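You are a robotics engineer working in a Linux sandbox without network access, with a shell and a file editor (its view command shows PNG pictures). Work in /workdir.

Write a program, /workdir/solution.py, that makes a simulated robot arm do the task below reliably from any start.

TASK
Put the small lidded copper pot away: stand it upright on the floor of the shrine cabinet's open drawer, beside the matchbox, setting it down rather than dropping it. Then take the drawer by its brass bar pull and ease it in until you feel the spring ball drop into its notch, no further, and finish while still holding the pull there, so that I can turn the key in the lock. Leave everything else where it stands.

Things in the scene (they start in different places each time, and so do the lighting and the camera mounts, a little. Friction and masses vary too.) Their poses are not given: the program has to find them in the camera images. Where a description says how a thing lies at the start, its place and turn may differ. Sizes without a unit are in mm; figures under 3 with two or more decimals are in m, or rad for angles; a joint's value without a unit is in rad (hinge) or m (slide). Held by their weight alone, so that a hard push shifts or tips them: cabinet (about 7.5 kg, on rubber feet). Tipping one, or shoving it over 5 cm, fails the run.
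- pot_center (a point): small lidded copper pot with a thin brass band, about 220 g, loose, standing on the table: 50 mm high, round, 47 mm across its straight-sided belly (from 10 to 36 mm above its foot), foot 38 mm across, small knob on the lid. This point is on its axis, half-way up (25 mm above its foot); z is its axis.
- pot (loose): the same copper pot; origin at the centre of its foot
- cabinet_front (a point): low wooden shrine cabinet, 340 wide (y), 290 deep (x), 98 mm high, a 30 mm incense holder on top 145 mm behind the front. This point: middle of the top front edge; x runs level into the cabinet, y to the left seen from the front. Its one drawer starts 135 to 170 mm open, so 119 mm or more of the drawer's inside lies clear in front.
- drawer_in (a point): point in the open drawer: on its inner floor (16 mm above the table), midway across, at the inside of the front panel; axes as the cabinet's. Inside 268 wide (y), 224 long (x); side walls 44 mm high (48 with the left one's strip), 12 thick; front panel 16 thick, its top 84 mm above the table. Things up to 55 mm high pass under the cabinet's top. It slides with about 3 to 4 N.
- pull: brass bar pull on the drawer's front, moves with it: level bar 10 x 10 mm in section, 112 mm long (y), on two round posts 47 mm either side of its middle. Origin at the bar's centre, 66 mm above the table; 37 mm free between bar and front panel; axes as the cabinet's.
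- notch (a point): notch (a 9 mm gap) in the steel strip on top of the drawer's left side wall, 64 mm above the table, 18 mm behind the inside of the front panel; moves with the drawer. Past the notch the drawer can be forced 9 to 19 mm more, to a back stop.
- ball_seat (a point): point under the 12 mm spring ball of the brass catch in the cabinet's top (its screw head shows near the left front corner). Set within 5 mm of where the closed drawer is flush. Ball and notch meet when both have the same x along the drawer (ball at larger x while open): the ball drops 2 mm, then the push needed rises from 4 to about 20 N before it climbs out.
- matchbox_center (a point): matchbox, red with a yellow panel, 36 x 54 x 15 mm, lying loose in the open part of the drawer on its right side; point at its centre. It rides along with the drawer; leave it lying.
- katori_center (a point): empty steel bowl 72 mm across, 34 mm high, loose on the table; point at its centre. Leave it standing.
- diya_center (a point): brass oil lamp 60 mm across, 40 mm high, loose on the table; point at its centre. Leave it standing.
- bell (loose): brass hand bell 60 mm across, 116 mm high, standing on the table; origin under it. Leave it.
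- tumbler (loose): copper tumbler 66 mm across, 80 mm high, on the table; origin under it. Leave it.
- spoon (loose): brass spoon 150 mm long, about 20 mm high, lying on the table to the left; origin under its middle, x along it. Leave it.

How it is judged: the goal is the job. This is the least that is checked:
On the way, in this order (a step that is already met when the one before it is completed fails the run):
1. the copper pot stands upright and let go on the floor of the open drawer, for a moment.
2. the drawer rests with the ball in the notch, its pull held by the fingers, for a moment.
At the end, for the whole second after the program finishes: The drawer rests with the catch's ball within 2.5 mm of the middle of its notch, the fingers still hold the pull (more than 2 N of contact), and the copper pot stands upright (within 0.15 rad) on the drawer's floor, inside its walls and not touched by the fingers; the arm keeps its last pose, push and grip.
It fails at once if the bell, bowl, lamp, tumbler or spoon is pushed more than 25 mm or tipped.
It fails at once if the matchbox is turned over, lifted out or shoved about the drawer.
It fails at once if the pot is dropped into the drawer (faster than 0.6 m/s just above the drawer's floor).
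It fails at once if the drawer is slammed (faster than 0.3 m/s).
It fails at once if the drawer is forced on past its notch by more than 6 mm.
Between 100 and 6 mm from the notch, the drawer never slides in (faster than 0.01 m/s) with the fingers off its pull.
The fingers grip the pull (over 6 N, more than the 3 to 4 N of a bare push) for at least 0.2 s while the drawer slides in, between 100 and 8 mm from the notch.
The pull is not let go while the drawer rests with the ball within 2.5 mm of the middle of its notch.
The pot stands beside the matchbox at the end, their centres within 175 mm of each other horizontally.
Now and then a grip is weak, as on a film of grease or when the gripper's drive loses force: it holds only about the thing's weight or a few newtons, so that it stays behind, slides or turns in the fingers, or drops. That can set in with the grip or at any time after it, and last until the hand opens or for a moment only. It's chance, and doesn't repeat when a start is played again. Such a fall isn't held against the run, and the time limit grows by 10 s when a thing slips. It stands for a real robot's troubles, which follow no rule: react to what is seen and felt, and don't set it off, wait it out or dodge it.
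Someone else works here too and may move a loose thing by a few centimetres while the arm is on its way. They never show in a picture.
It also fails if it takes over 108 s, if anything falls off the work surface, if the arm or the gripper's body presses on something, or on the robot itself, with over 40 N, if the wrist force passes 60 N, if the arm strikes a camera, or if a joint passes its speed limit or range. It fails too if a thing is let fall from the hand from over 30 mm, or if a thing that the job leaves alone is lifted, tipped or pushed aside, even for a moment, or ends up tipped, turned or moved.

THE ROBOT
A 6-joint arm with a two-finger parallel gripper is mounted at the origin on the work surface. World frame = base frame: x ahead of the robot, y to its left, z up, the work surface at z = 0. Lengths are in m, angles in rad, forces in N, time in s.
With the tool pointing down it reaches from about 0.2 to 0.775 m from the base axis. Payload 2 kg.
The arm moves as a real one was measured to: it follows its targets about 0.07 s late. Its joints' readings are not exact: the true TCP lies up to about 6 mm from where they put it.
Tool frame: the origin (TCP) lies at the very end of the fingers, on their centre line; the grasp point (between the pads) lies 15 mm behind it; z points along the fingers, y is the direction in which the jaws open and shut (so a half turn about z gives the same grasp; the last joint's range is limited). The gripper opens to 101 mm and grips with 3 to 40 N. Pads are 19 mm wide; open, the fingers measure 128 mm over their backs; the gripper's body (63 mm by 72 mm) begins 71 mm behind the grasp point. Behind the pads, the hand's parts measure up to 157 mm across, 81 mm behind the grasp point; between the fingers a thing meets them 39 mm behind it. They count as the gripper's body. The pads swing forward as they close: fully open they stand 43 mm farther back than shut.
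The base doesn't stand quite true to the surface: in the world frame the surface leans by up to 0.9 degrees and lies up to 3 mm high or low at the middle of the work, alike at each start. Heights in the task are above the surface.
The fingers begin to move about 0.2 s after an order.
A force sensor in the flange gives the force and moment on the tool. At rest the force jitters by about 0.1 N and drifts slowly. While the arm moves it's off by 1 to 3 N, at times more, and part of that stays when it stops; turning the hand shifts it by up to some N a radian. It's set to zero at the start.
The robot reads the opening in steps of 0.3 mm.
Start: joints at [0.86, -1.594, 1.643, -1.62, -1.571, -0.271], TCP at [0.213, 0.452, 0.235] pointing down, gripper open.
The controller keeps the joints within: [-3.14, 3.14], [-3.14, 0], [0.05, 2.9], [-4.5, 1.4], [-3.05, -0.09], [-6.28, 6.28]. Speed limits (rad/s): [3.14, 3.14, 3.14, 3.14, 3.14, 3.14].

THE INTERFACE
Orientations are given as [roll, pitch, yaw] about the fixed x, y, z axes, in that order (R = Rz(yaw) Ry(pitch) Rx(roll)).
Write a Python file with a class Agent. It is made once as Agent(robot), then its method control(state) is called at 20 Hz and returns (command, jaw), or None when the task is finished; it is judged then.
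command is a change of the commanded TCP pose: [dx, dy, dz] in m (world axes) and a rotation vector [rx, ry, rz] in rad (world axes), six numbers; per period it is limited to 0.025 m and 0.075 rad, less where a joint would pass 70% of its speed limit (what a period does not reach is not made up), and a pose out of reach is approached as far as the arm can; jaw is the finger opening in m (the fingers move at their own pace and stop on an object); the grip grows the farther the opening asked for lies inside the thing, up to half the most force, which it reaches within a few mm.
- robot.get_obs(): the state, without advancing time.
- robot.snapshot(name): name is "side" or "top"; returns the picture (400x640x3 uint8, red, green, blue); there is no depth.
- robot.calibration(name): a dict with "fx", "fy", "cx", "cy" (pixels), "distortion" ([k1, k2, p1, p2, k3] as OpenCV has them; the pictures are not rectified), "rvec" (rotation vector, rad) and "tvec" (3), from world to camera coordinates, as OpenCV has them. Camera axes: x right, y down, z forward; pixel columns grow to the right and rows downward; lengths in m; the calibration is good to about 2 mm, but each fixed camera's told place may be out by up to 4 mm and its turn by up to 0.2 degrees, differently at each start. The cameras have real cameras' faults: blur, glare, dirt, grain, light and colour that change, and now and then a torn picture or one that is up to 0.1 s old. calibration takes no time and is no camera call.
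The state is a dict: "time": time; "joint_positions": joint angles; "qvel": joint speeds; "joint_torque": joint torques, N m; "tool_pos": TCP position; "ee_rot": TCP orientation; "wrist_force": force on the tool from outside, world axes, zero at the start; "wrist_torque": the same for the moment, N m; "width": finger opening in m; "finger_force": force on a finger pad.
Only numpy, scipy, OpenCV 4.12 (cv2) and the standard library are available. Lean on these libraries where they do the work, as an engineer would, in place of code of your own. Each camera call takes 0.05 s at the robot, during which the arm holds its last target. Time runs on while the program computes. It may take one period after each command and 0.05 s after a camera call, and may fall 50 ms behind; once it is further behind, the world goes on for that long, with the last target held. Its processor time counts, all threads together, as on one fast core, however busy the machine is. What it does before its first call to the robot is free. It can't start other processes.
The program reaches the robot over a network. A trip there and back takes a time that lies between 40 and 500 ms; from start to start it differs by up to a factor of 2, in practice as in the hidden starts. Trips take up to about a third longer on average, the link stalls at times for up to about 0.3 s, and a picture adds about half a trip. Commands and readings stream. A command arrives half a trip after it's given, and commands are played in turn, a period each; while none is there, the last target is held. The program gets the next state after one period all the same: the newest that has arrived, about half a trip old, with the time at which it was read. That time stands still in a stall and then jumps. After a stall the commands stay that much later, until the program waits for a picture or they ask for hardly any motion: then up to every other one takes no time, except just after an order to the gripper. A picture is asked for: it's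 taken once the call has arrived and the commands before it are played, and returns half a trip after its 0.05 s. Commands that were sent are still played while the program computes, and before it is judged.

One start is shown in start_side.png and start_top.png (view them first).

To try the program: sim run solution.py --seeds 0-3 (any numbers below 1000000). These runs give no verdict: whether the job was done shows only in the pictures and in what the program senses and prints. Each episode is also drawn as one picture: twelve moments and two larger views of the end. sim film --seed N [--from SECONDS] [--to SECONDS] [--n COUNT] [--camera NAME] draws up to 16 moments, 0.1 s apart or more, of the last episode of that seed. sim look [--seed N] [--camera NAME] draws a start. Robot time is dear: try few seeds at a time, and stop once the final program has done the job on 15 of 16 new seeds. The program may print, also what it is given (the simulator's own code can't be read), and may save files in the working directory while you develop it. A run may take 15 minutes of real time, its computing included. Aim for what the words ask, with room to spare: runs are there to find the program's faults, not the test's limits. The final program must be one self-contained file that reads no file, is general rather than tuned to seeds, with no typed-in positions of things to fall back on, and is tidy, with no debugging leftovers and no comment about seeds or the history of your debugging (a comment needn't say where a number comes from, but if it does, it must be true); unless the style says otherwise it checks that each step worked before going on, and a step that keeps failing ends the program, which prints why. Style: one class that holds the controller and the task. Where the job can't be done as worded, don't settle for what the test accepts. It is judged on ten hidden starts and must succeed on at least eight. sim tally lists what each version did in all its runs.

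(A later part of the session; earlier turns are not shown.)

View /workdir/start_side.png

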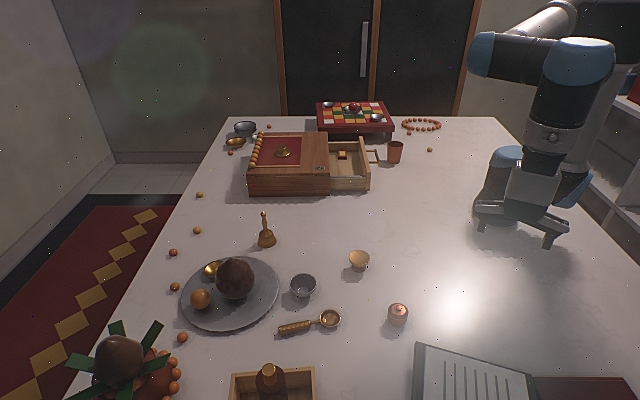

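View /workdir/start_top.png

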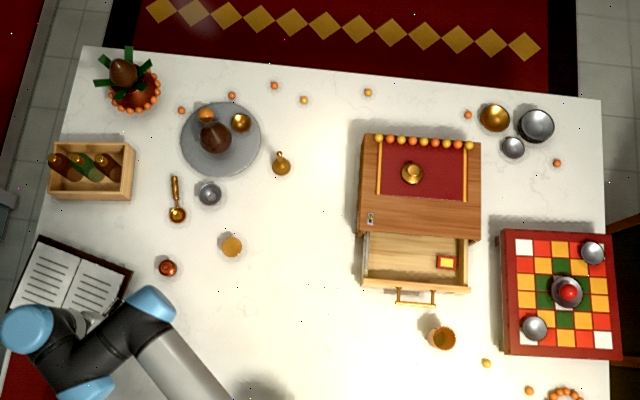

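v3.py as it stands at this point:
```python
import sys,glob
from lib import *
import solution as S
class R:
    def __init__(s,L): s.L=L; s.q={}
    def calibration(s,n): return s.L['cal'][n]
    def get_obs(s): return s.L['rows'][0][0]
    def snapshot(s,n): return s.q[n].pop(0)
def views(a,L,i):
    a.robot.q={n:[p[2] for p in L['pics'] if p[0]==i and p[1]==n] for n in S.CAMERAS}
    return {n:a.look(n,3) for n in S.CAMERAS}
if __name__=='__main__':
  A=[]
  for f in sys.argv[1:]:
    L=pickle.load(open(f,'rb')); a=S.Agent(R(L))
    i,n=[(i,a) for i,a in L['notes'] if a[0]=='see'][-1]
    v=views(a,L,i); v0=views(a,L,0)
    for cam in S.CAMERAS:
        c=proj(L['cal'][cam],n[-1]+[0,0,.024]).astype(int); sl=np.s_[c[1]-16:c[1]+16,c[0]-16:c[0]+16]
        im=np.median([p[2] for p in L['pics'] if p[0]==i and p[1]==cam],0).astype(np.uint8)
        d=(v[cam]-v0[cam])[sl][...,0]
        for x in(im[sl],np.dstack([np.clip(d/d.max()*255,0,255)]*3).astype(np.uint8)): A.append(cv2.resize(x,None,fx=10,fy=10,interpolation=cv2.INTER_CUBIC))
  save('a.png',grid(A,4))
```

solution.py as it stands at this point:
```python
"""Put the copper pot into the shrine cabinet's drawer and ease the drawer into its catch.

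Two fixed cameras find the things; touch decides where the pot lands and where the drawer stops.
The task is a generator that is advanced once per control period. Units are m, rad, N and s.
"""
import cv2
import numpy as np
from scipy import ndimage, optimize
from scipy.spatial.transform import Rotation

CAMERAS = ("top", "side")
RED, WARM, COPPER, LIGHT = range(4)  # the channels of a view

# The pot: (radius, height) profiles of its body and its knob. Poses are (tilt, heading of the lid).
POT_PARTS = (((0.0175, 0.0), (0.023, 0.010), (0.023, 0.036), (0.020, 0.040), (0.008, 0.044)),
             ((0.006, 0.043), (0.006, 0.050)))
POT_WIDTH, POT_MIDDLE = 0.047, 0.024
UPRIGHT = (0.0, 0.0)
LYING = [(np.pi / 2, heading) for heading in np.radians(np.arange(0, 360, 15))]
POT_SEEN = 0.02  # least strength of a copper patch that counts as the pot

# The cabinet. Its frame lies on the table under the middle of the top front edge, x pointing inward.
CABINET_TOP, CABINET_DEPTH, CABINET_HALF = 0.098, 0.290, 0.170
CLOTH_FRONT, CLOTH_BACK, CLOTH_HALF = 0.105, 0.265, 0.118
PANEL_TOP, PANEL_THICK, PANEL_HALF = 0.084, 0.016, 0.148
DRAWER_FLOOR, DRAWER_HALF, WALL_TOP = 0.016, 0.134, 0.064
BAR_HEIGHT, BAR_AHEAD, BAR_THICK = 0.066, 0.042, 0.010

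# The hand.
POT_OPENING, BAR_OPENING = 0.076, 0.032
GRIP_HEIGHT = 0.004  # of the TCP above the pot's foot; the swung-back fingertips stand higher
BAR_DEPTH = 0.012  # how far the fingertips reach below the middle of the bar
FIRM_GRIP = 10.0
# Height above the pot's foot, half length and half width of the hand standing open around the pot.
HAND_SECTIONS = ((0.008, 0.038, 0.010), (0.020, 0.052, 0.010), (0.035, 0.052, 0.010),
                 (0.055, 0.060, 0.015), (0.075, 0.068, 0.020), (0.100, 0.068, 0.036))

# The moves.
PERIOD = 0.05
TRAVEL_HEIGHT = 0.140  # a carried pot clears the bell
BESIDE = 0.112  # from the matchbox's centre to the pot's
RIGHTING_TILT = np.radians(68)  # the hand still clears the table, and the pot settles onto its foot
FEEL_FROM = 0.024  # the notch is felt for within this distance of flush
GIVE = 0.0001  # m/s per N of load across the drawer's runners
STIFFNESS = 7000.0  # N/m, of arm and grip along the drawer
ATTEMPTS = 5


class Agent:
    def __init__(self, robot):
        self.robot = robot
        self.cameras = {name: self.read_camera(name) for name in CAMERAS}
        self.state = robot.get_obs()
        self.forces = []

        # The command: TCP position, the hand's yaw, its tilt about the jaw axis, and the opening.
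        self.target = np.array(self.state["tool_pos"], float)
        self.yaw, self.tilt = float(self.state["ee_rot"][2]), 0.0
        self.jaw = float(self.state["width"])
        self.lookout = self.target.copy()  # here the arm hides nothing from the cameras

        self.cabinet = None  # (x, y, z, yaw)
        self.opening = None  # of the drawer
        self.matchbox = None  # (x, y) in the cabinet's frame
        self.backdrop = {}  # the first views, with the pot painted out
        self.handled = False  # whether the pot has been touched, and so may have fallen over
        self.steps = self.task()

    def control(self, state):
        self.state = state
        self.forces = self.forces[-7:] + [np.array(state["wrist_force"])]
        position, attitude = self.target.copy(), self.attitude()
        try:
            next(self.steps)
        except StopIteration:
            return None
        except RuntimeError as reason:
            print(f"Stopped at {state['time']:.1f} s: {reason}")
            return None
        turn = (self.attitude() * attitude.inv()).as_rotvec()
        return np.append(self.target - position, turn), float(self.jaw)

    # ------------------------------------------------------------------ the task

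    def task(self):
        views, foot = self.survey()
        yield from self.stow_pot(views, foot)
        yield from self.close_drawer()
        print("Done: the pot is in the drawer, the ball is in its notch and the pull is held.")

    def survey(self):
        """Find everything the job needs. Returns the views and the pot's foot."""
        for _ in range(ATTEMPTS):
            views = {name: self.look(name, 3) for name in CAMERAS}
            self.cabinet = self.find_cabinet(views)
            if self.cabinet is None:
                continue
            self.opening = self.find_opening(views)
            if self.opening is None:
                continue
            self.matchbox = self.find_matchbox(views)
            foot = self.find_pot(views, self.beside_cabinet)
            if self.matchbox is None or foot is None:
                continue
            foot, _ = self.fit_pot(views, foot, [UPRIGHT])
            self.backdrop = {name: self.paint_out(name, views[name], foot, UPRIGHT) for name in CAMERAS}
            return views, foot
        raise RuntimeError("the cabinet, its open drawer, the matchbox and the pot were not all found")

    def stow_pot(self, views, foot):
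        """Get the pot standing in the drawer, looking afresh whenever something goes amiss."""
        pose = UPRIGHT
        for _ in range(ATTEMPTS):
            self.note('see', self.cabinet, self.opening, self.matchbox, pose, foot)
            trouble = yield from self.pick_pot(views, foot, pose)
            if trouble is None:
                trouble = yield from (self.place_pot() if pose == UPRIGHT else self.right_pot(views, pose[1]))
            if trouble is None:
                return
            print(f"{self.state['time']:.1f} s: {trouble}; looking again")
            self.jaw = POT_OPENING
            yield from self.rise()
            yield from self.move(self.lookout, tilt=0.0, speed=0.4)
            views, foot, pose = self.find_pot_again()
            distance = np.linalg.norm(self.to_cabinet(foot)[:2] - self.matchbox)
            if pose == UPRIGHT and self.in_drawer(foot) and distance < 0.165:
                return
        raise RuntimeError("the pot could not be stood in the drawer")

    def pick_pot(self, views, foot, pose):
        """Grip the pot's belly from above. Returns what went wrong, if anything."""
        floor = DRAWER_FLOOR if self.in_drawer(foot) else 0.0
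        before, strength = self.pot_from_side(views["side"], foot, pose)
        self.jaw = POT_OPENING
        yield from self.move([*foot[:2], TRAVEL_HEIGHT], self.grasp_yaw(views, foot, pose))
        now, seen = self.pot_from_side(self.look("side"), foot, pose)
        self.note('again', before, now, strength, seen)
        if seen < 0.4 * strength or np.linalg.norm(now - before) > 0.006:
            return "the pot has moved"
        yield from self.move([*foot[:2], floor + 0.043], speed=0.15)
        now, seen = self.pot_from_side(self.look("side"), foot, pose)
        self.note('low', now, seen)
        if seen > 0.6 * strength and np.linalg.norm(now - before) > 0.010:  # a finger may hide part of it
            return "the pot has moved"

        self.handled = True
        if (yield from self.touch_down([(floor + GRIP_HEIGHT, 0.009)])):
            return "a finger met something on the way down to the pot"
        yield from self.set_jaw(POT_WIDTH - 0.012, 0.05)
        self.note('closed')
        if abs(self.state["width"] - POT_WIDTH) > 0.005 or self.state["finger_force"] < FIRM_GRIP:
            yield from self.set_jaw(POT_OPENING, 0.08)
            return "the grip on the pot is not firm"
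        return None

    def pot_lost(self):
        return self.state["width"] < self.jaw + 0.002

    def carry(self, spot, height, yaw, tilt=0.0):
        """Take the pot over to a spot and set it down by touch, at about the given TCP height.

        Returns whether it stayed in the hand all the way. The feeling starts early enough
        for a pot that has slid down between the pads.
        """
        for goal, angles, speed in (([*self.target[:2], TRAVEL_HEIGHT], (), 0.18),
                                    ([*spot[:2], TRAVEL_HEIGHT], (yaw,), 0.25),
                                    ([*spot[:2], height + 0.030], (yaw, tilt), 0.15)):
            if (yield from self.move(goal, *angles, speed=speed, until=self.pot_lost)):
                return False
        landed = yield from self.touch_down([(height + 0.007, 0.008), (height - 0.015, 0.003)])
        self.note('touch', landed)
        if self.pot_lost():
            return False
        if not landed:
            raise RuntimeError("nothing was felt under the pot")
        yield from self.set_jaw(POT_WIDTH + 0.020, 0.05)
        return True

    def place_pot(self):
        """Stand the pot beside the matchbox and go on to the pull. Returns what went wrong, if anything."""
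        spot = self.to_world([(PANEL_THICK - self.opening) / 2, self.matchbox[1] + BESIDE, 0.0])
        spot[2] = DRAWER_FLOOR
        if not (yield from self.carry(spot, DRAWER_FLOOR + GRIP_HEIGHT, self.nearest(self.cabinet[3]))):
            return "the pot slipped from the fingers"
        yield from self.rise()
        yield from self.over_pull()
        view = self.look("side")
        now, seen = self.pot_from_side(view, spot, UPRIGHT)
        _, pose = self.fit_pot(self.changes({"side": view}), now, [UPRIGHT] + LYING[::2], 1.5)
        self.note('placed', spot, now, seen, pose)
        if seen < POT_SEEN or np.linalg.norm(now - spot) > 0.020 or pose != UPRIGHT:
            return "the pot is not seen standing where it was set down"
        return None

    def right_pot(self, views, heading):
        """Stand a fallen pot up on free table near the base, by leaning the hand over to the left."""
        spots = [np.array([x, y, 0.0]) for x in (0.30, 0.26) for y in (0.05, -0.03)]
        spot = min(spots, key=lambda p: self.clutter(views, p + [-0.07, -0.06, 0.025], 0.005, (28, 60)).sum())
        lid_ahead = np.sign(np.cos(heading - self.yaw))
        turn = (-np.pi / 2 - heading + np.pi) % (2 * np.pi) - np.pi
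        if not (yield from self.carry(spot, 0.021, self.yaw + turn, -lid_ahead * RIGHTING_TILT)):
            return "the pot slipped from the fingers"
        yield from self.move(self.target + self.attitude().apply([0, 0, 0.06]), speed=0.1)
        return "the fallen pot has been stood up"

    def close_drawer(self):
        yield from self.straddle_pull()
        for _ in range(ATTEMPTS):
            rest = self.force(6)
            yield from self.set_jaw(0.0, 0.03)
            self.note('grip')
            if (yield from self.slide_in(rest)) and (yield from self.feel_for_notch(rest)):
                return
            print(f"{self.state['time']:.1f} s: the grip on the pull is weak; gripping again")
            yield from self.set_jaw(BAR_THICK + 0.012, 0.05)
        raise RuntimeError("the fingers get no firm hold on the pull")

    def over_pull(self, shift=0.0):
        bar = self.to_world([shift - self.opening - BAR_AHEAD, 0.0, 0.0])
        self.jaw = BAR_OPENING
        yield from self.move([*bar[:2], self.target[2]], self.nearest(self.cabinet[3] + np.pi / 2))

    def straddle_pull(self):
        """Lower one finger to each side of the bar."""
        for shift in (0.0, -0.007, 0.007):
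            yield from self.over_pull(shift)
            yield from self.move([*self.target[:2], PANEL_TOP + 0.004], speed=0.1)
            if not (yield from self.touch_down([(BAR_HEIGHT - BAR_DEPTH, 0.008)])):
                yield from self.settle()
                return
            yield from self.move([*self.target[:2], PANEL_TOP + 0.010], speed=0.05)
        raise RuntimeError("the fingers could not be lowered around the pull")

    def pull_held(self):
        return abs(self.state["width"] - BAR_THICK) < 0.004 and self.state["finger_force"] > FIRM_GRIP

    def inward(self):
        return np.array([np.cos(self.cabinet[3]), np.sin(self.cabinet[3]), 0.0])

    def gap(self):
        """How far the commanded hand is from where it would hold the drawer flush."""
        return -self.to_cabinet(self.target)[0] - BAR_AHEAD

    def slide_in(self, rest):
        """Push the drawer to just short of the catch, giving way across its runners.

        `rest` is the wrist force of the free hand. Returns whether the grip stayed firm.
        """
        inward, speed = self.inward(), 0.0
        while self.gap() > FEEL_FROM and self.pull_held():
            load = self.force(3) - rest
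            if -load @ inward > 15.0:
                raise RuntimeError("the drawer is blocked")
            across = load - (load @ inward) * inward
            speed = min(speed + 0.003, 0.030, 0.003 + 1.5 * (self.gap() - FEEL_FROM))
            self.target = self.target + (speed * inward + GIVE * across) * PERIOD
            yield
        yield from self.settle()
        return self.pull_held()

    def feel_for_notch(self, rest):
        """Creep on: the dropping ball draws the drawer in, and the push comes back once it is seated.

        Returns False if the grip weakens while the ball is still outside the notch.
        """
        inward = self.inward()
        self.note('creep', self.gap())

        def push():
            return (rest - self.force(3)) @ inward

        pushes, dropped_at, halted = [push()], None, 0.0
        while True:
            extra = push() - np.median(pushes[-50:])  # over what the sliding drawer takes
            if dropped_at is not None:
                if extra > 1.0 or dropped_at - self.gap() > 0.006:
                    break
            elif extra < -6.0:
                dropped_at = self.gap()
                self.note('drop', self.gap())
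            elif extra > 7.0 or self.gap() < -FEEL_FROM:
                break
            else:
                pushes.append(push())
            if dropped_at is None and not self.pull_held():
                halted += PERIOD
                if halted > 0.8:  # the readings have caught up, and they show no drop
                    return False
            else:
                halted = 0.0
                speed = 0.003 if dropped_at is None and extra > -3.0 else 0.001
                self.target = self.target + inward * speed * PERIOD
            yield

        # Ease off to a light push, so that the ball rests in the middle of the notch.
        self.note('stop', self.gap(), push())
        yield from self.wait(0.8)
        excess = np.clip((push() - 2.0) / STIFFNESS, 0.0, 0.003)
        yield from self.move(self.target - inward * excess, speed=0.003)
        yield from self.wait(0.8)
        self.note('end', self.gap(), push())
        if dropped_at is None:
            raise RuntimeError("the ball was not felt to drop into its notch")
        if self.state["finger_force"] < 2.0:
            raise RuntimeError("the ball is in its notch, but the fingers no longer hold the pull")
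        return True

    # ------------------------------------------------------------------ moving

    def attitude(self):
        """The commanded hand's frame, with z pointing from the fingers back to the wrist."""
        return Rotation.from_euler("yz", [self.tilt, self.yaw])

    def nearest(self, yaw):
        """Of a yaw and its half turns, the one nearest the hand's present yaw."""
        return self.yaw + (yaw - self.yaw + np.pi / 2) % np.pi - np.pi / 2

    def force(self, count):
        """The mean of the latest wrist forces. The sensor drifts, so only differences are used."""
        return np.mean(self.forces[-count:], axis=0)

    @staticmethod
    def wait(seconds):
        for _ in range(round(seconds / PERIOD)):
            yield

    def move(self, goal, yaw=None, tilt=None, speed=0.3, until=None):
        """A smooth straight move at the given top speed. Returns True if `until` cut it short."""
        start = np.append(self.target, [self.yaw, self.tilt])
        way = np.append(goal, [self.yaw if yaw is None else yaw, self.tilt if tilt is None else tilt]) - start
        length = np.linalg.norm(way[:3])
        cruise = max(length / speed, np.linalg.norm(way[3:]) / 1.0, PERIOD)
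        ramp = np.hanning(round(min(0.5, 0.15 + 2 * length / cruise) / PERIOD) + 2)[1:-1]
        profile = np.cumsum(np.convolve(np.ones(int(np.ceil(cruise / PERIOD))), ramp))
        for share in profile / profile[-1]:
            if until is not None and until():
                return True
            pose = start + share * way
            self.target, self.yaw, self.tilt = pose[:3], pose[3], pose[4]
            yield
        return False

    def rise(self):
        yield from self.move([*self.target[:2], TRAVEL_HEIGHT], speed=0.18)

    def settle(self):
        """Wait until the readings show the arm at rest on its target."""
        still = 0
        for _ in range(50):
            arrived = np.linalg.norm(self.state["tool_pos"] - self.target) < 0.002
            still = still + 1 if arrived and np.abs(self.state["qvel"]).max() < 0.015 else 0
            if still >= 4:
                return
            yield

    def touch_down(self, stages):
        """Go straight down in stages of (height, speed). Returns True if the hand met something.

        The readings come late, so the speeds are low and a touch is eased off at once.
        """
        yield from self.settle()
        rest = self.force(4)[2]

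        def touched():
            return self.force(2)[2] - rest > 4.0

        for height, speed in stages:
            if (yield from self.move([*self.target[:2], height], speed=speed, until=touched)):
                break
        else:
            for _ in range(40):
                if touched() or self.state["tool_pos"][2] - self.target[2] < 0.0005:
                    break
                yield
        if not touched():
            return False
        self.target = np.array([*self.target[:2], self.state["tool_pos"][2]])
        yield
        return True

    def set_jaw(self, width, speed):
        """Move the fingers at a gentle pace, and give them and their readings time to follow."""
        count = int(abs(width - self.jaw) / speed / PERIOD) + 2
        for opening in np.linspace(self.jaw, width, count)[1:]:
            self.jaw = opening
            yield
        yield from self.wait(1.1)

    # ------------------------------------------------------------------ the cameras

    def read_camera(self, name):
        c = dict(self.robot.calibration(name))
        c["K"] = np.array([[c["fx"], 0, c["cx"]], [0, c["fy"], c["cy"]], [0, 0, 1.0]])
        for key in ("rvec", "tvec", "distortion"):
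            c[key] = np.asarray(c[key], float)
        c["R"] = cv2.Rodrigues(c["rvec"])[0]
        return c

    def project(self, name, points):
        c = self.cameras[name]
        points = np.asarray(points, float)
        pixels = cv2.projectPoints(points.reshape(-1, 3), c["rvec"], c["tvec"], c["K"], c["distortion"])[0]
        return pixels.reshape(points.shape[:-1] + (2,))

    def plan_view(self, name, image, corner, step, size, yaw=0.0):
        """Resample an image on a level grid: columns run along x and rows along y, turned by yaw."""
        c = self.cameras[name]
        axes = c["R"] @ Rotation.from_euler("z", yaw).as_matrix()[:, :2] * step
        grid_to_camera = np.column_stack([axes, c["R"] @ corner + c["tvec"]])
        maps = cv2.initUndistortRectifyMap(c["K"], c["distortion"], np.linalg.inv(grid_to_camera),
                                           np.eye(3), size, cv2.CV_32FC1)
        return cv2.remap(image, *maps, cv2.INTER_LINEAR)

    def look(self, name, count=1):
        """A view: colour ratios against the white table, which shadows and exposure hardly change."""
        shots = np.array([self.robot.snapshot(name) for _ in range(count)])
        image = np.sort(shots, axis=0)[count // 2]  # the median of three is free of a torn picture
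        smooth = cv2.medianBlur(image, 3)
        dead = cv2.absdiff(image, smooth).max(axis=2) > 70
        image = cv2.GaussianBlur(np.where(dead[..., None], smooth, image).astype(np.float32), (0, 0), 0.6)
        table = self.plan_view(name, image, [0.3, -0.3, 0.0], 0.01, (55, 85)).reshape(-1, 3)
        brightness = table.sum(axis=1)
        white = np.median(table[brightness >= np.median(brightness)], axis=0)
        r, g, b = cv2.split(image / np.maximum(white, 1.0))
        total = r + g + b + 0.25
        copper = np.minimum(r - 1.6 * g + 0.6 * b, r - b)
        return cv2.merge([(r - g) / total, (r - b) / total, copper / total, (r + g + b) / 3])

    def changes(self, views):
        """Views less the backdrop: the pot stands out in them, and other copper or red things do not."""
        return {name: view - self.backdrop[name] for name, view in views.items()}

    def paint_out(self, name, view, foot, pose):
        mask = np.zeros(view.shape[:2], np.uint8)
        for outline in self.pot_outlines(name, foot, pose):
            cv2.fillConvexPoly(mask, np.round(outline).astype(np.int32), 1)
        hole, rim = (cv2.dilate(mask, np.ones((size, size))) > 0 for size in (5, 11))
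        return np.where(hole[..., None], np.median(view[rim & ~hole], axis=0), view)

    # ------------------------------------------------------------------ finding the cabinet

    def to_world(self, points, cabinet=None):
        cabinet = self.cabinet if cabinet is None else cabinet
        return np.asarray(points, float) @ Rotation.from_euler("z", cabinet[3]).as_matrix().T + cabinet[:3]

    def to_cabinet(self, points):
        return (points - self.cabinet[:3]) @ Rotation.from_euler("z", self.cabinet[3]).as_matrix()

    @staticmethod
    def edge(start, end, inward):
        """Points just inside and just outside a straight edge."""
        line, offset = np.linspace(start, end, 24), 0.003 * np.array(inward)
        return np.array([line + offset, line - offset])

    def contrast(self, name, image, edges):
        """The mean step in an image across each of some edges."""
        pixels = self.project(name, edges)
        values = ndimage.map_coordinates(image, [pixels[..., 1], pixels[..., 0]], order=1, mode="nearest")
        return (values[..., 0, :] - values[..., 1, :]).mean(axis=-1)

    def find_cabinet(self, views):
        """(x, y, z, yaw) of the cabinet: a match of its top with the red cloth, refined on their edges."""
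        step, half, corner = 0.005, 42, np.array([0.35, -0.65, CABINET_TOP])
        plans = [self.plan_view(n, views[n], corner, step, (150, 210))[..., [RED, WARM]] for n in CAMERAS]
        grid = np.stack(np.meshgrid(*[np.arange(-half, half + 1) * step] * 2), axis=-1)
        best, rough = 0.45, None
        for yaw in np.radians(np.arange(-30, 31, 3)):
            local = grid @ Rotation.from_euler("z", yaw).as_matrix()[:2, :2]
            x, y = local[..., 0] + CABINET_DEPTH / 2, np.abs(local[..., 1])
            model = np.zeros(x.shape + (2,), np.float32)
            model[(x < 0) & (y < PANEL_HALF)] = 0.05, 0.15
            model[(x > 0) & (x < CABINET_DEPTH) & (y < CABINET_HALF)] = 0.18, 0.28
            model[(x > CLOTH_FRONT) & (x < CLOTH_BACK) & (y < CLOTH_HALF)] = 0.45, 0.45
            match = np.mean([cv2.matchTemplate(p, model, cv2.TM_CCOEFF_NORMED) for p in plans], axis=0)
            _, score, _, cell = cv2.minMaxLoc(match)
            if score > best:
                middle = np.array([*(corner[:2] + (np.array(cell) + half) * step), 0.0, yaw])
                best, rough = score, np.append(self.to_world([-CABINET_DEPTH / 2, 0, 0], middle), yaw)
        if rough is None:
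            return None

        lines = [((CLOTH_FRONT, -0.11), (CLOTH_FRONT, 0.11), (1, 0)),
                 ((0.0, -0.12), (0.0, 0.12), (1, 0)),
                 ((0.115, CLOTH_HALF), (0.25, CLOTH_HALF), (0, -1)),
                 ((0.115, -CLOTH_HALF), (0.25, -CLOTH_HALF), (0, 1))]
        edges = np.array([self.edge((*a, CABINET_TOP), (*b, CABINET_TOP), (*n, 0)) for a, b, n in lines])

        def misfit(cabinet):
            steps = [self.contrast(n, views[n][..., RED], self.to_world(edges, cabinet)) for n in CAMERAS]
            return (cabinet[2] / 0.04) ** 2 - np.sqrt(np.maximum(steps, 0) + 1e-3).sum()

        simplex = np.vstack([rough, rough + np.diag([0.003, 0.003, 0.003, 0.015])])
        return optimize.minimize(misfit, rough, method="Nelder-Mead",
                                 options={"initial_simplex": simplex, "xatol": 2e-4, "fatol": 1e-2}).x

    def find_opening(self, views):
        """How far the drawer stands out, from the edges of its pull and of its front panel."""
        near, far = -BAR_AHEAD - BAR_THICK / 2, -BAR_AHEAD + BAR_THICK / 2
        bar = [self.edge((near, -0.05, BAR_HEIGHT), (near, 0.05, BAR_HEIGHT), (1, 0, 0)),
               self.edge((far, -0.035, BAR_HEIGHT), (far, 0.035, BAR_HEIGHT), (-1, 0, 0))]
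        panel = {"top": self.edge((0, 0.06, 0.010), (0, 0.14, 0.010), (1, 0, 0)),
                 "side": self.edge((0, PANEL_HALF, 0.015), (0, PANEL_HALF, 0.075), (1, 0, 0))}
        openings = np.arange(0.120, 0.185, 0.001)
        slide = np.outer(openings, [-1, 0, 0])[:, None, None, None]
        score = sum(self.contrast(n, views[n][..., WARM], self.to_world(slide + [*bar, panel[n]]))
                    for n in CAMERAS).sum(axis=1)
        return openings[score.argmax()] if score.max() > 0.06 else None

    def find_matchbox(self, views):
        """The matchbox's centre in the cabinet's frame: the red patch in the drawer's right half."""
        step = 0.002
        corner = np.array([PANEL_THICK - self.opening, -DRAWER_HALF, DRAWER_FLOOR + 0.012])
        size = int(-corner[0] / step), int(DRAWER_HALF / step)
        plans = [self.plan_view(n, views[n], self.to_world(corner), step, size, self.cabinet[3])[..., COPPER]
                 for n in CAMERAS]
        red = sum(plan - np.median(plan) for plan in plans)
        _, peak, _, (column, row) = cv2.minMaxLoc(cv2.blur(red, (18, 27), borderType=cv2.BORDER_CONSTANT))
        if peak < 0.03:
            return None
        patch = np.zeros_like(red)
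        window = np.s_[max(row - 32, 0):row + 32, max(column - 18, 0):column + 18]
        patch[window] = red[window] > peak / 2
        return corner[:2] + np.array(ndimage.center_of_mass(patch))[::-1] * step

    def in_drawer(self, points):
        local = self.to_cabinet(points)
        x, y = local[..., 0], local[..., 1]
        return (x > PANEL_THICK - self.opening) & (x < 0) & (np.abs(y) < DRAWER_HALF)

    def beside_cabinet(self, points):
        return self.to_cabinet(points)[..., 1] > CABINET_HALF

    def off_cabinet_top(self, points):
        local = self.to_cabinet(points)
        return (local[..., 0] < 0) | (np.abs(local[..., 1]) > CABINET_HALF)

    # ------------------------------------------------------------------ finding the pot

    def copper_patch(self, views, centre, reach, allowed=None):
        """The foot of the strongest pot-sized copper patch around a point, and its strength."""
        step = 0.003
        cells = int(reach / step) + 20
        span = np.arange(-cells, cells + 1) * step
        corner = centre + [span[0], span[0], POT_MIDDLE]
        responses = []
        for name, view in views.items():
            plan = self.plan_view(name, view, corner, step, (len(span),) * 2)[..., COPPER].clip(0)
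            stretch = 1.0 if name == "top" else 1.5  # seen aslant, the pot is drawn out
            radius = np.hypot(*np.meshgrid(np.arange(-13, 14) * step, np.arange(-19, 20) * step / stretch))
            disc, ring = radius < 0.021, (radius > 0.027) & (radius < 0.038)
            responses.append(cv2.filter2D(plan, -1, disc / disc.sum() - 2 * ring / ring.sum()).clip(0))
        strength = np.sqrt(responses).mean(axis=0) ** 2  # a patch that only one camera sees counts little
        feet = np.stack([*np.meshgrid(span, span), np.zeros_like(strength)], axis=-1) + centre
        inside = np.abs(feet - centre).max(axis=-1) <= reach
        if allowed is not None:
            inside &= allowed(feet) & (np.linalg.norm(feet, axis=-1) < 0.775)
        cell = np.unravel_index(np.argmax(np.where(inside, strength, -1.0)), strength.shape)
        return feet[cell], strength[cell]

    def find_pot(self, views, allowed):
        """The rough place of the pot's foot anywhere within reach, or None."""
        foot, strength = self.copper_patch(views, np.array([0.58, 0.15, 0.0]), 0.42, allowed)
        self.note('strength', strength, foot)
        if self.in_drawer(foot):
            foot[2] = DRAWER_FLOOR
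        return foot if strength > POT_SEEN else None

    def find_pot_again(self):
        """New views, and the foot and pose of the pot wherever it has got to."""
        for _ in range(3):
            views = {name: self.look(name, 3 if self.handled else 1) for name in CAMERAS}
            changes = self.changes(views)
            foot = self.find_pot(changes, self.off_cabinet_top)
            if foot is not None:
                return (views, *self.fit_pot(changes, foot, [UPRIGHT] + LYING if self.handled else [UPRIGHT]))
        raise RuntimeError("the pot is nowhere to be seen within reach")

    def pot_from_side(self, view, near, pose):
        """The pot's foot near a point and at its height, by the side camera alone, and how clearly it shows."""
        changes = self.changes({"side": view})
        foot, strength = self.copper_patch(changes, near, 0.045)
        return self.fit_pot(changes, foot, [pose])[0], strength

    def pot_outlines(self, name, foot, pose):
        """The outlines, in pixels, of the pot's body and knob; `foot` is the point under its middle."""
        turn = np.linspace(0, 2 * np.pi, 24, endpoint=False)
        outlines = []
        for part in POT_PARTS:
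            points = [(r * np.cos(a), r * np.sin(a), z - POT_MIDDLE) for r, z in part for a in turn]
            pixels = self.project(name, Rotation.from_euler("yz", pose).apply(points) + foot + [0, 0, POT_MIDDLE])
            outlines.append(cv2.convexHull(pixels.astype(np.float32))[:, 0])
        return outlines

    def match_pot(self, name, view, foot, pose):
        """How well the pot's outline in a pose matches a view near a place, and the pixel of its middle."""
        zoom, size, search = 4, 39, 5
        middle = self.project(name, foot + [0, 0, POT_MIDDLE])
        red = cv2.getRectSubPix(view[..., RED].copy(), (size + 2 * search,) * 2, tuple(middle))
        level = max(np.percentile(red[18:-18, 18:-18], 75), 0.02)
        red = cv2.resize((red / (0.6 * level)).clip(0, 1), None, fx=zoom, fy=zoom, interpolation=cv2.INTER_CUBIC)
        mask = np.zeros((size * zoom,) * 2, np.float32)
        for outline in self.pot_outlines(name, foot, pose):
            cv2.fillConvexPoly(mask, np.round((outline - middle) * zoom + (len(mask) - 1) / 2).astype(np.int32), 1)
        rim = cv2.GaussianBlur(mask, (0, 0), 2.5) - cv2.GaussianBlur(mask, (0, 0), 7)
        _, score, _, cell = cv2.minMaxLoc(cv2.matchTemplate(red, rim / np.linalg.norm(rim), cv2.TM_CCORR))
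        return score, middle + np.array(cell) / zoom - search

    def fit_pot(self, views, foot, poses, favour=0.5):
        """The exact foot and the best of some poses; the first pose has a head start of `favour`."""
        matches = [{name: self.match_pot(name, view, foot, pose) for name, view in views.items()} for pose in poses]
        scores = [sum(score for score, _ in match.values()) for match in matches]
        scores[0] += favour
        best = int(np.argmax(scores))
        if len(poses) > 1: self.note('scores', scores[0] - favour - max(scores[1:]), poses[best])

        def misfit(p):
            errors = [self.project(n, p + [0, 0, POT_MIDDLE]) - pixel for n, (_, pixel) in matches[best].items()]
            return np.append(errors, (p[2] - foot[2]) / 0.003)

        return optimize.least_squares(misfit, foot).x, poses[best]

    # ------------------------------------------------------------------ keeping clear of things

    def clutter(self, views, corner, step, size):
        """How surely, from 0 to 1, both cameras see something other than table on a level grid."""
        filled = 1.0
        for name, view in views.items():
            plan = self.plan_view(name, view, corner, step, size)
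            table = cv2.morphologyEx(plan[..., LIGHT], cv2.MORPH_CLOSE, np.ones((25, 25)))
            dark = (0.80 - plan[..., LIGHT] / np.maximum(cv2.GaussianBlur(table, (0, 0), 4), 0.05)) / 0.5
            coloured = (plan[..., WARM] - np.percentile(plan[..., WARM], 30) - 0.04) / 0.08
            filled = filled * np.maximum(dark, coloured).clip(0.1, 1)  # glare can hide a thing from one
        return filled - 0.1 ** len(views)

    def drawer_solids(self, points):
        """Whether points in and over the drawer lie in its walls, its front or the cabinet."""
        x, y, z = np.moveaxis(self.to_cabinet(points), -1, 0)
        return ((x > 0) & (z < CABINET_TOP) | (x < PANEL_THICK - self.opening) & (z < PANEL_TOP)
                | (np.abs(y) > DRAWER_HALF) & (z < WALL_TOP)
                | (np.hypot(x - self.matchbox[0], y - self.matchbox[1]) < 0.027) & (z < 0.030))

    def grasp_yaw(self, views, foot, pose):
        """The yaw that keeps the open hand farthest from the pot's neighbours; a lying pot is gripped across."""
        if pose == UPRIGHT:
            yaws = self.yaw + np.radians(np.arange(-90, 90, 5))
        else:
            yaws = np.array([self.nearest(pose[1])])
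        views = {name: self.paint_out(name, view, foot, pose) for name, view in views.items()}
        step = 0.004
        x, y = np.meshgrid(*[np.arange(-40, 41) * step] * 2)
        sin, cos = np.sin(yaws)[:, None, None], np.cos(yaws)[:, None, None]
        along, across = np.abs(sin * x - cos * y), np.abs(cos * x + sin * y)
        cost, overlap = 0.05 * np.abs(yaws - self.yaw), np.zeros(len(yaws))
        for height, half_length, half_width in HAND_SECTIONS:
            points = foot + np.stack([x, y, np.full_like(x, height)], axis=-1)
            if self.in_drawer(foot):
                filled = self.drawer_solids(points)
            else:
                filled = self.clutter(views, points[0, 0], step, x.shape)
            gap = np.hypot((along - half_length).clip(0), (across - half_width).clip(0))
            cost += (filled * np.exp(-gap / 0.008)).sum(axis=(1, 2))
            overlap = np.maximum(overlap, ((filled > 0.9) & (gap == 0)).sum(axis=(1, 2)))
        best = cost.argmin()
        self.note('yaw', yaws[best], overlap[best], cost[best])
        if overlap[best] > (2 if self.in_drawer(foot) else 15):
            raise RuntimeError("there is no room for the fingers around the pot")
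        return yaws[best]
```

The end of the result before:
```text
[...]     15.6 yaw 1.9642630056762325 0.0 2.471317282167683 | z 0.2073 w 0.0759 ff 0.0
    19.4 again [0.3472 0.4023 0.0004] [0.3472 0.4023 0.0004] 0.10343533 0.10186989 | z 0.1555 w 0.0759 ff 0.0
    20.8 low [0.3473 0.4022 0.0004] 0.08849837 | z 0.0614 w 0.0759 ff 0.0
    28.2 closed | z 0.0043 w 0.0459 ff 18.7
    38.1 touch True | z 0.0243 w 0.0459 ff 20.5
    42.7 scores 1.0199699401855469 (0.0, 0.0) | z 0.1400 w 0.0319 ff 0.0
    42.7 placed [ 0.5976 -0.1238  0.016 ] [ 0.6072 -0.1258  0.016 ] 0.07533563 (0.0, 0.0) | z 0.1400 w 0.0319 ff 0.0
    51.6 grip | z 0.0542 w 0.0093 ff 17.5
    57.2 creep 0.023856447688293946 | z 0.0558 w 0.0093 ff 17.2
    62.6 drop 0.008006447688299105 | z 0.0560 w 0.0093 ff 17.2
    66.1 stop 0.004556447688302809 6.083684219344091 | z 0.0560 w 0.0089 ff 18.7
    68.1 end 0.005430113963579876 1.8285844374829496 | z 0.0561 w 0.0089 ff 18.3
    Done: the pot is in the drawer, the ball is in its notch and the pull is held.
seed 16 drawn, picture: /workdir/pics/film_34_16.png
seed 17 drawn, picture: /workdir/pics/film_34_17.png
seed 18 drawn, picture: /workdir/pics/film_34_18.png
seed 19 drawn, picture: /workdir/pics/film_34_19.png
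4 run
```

```bash
cd /workdir; sim film --seed 17 --from 36 --to 48 --n 12 --camera side; cat > t6.py <<'E'
from v3 import *
S.Agent.note=lambda s,*a: a[0]=='yaw' and print(*a)
A=[]
for f in sys.argv[1:]:
  L=pickle.load(open('data/r_%s.pkl'%f,'rb')); P=lambda i:{n:[p[2] for p in L['pics'] if p[0]==i and p[1]==n] for n in S.CAMERAS}
  a=S.Agent(R(L)); a.robot.q=P(0); a.survey()
  for (i,n),(_,m) in zip(L['notes'],L['notes'][1:]):
    if n[0]!='see': continue
    a.robot.q=P(i); raw={k:x[0] for k,x in P(i).items()}; v={k:a.look(k,len(a.robot.q[k])) for k in S.CAMERAS}; p=n[-1]
    y=a.grasp_yaw(v,p,n[-2]); v={k:a.paint_out(k,v[k],p,n[-2]) for k in v}
    for k in raw:
        im=a.plan_view(k,raw[k],p+[-.16,-.16,.025],.00125,(256,256))
        j=np.array([np.sin(y),-np.cos(y)])*.8
        for sg in(1,-1): cv2.line(im,tuple((128+sg*j*38).astype(int)),tuple((128+sg*j*52).astype(int)),(0,255,0),4)
        A.append(im)
    for h in(.008,.02,.035,.055,.075,.1): A.append(np.dstack([cv2.resize(a.clutter(v,p+[-.16,-.16,h],.004,(81,81)).clip(0)**.5,(256,256))*255]*3).astype(np.uint8))
save('a.png',grid(A,8))
E
python3 t6.py 223081618 223081390
```

View /workdir/pics/a.png

View /workdir/pics/part_2_17.png

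```text
picture: /workdir/pics/part_2_17.png
yaw 2.1782095511789556 0.0 34.934513932787524
yaw 0.9564790747829248 0.0 44.048070923214425
yaw 1.3089969389957474 0.0 5.03541485616584
yaw 1.0437455373826414 0.0 0.022583942141836476
yaw 2.3527064764054337 0.0 0.9258813401088528
yaw 0.2617993877991496 0.0 11.089338743487296
yaw 0.9564430748099702 0.0 0.20928359823329146
```

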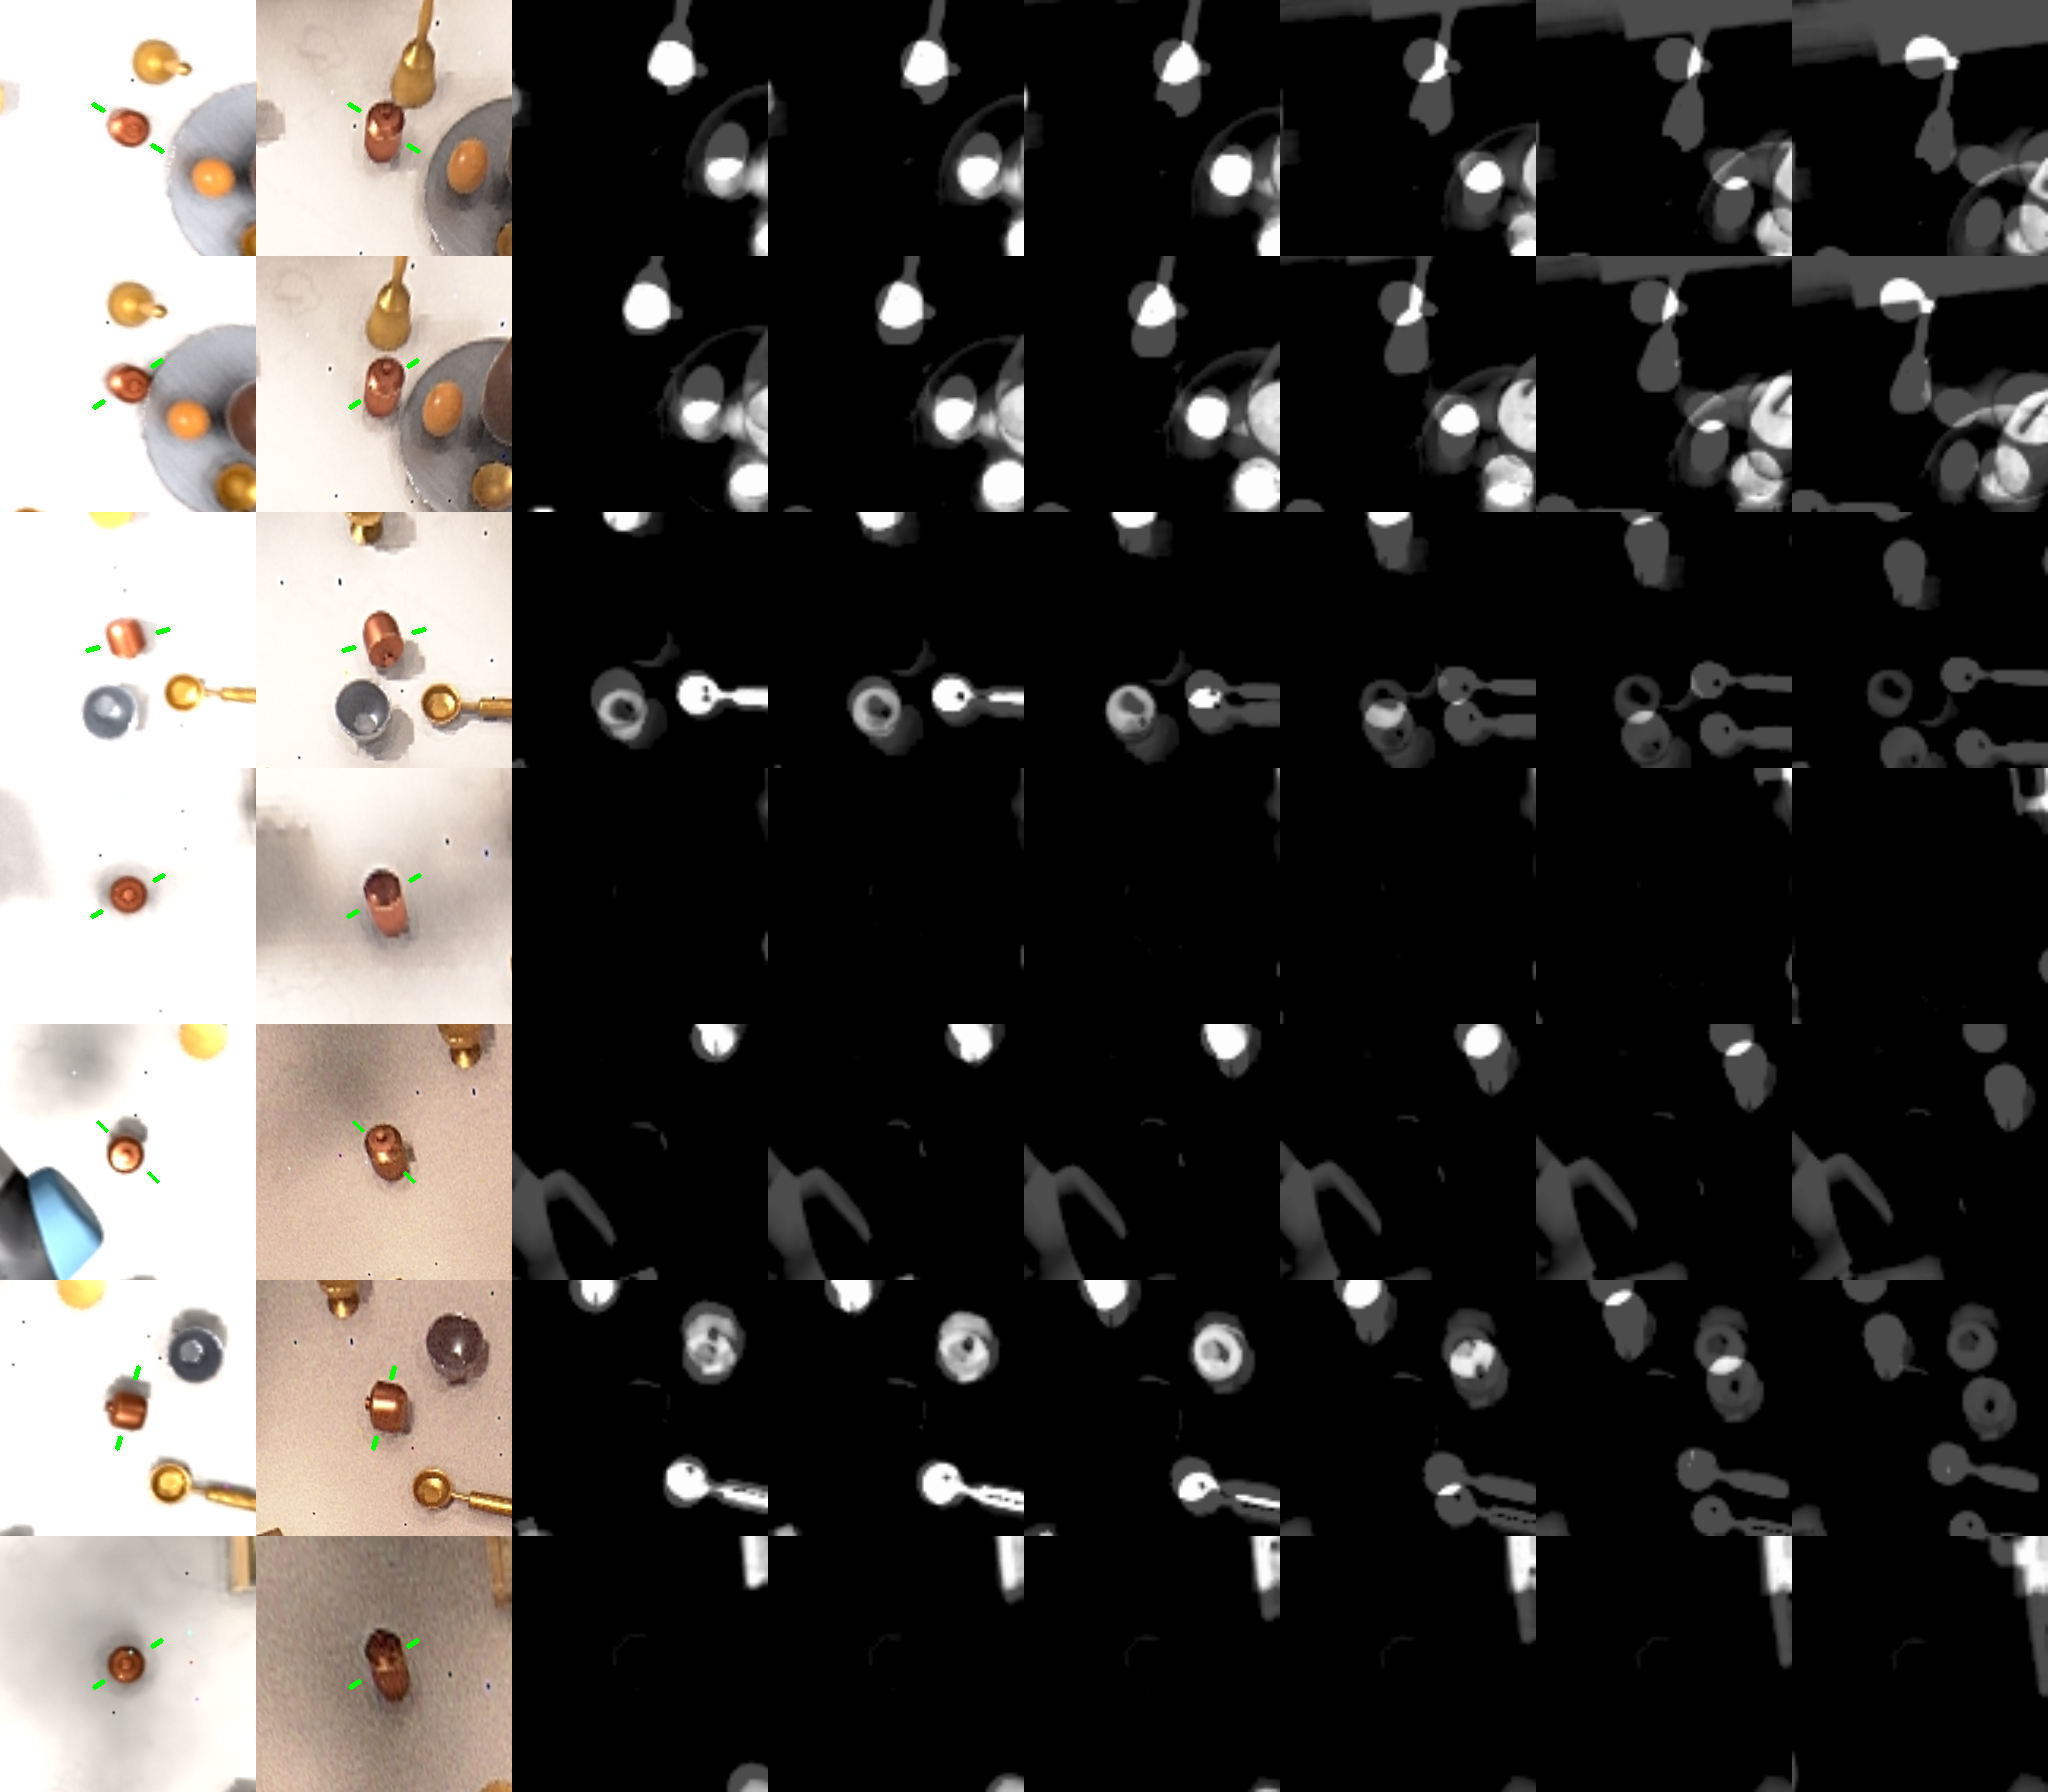

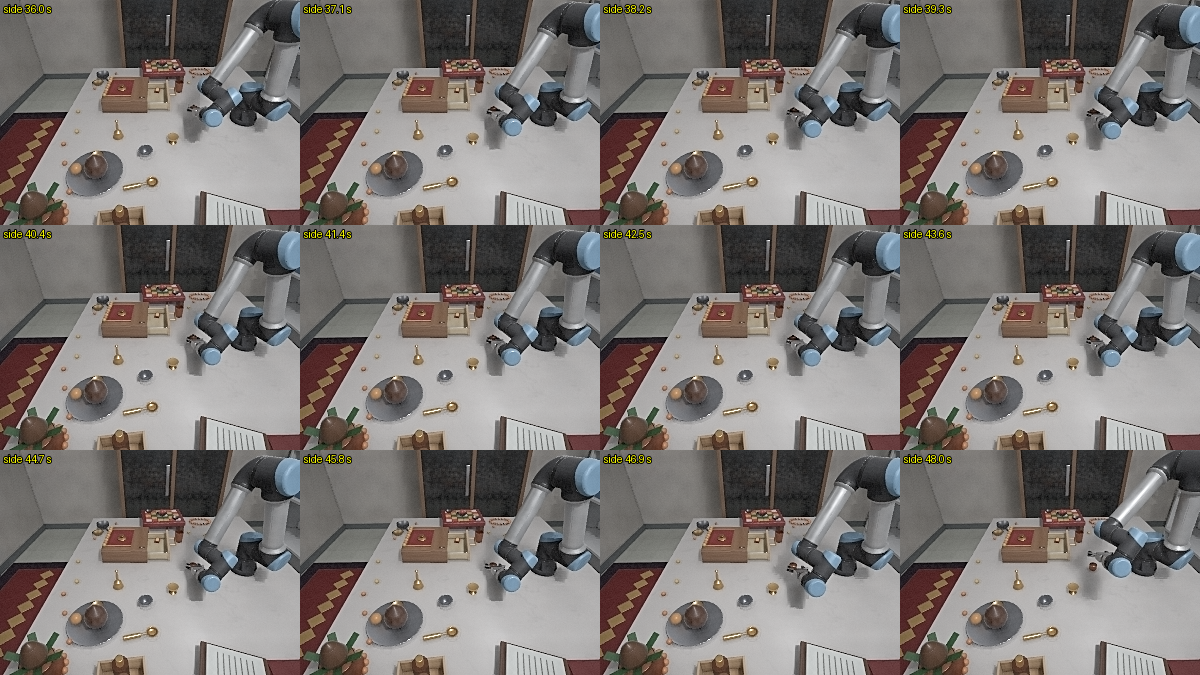

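```bash
cd /workdir; python3 - <<'E'
s=open('solution.py').read()
def rep(a,b):
    global s
    assert a in s,a
    s=s.replace(a,b)
rep('''        """Of a yaw and its half turns, the one nearest the hand's present yaw."""
        return self.yaw + (yaw - self.yaw + np.pi / 2) % np.pi - np.pi / 2
''','''        """Of a yaw and its half turns, the nearest to the hand's that does not wind up the last joint."""
        yaw = self.yaw + (yaw - self.yaw + np.pi / 2) % np.pi - np.pi / 2
        return yaw - np.pi * np.sign(yaw) if abs(yaw) > 4.0 else yaw
''')
rep("            yaws = np.array([self.nearest(pose[1])])","            yaws = np.array([pose[1]])")
rep("        return yaws[best]\n","        return self.nearest(yaws[best])\n")
rep('''        yield from self.settle()
        return self.pull_held()''','''        yield from self.settle()
        return self.gap() <= FEEL_FROM and self.pull_held()''')
rep('''    def touch_down(self, stages):''','''    def touch_down(self, stages, abort=lambda: False):''')
rep("speed=speed, until=touched)):","speed=speed, until=lambda: touched() or abort())):")
rep("(height - 0.015, 0.003)])","(height - 0.015, 0.003)], self.pot_lost)")
rep('''        filled = 1.0
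        for name, view in views.items():
            plan = self.plan_view(name, view, corner, step, size)
            table = cv2.morphologyEx(plan[..., LIGHT], cv2.MORPH_CLOSE, np.ones((25, 25)))
            dark = (0.80 - plan[..., LIGHT] / np.maximum(cv2.GaussianBlur(table, (0, 0), 4), 0.05)) / 0.5
''','''        doubt = 0.1 if corner[2] < 0.045 else 0.0  # glare can hide the low steel things from one camera
        filled = 1.0
        for name, view in views.items():
            plan = self.plan_view(name, view, corner, step, size)
            light = plan[..., LIGHT]
            table = cv2.GaussianBlur(cv2.morphologyEx(light, cv2.MORPH_CLOSE, np.ones((25, 25))), (0, 0), 4)
            dark = (0.80 - light / table.clip(0.9 * np.percentile(light, 70) + 0.01)) / 0.5
''')
rep('''.clip(0.1, 1)  # glare can hide a thing from one
        return filled - 0.1 ** len(views)''','''.clip(doubt, 1)
        return filled - doubt ** len(views)''')
open('solution.py','w').write(s)
E
cat > t7.py <<'E'
from v3 import *
np.set_printoptions(precision=3,suppress=True,linewidth=200)
S.Agent.note=lambda s,*a:0
items=[({'cal':d['cal'],'rows':[(d['st'],)]},{n:list(d[n]) for n in S.CAMERAS}) for d in load()]
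for f in '222644083 222643066 222643701 222677676 222692104 222728842 223081618'.split():
    L=pickle.load(open('data/r_%s.pkl'%f,'rb')); items.append((L,{n:[p[2] for p in L['pics'] if p[0]==0 and p[1]==n] for n in S.CAMERAS}))
for L,P in items:
    a=S.Agent(R(L)); a.robot.q=P; v,p=a.survey(); ex=[]
    for k in range(4):
        f,s=a.copper_patch(v,np.array([.58,.15,0]),.42,lambda q:a.beside_cabinet(q)&np.all([np.linalg.norm(q-e,axis=-1)>.045 for e in ex]+[q[...,0]>0],0)); ex.append(f)
        print(f[:2],'%.3f'%s,[round(a.match_pot(n,v[n],f,S.UPRIGHT)[0]) for n in v],end=' | ')
    print()
E
python3 t7.py; python3 t6.py 223081618 223081390
```

```text
[0.439 0.447] 0.113 [25, 33] | [0.574 0.483] 0.017 [21, 18] | [0.367 0.543] 0.011 [11, 11] | [0.64  0.306] 0.008 [18, 19] | 
[0.604 0.318] 0.142 [25, 32] | [0.376 0.54 ] 0.029 [12, 11] | [0.547 0.48 ] 0.015 [24, 18] | [0.325 0.54 ] 0.008 [7, 4] | 
[0.553 0.144] 0.118 [26, 30] | [0.37 0.54] 0.012 [13, 11] | [0.319 0.543] 0.003 [9, 5] | [0.664 0.399] 0.002 [9, 9] | 
[0.55  0.141] 0.092 [24, 31] | [0.367 0.54 ] 0.021 [11, 12] | [0.316 0.54 ] 0.006 [9, 6] | [0.226 0.39 ] 0.006 [12, 0] | 
[0.685 0.177] 0.126 [27, 30] | [0.37  0.543] 0.020 [12, 10] | [0.565 0.45 ] 0.017 [23, 20] | [0.421 0.393] 0.009 [11, 14] | 
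[0.469 0.237] 0.097 [26, 31] | [0.37  0.534] 0.014 [13, 11] | [0.583 0.495] 0.009 [18, 20] | [0.649 0.279] 0.003 [20, 19] | 
[0.559 0.282] 0.128 [27, 29] | [0.565 0.495] 0.035 [21, 19] | [0.367 0.543] 0.027 [12, 12] | [0.313 0.543] 0.011 [7, 10] | 
[0.352 0.234] 0.112 [26, 27] | [0.367 0.54 ] 0.035 [11, 11] | [0.322 0.54 ] 0.014 [9, 5] | [0.496 0.537] 0.003 [12, 19] | 
[0.451 0.162] 0.231 [24, 29] | [0.514 0.48 ] 0.063 [16, 22] | [0.736 0.162] 0.046 [18, 19] | [0.607 0.45 ] 0.020 [11, 9] | 
[0.538 0.255] 0.054 [23, 32] | [0.619 0.24 ] 0.023 [17, 27] | [0.376 0.54 ] 0.018 [10, 11] | [0.739 0.156] 0.007 [6, 13] | 
[0.562 0.441] 0.092 [26, 32] | [0.505 0.504] 0.006 [23, 21] | [0.601 0.354] 0.005 [11, 10] | [0.415 0.204] 0.004 [0, 9] | 
[0.448 0.258] 0.121 [25, 30] | [0.364 0.537] 0.016 [11, 12] | [0.571 0.486] 0.014 [21, 19] | [0.319 0.543] 0.007 [7, 8] | 
[0.649 0.24 ] 0.115 [23, 27] | [0.523 0.501] 0.016 [21, 25] | [0.367 0.543] 0.016 [9, 11] | [0.463 0.45 ] 0.006 [16, 5] | 
[0.55  0.327] 0.097 [25, 31] | [0.367 0.543] 0.012 [12, 12] | [0.316 0.546] 0.003 [8, 8] | [0.496 0.459] 0.002 [27, 18] | 
[0.49 0.27] 0.119 [28, 30] | [0.364 0.543] 0.011 [12, 10] | [0.316 0.546] 0.006 [7, 4] | [0.718 0.153] 0.006 [20, 22] | 
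[0.349 0.345] 0.112 [24, 28] | [0.364 0.534] 0.022 [10, 10] | [0.319 0.537] 0.010 [6, 4] | [0.502 0.471] 0.004 [13, 22] | 
[0.349 0.342] 0.076 [23, 33] | [0.364 0.54 ] 0.010 [10, 11] | [0.571 0.249] 0.007 [9, 14] | [0.559 0.468] 0.007 [11, 18] | 
[0.346 0.414] 0.169 [28, 27] | [0.37  0.543] 0.044 [12, 10] | [0.52 0.45] 0.016 [24, 25] | [0.319 0.546] 0.016 [7, 1] | 
[0.682 0.216] 0.116 [26, 24] | [0.367 0.543] 0.023 [11, 13] | [0.583 0.414] 0.011 [21, 18] | [0.319 0.546] 0.006 [7, 6] | 
yaw 1.5673443129809401 0.0 3.692732505620876
yaw 0.8692126121832084 0.0 12.190543603415398
yaw 1.3089969389957472 0.0 0.625123698867559
yaw 1.2182784625820742 0.0 0.09577150313280514
yaw 2.3527064764054337 0.0 0.36538326050730113
yaw 3.4033920413889427 0.0 2.6758784485518934
yaw 0.9564430748099702 0.0 0.1579024468021031
```

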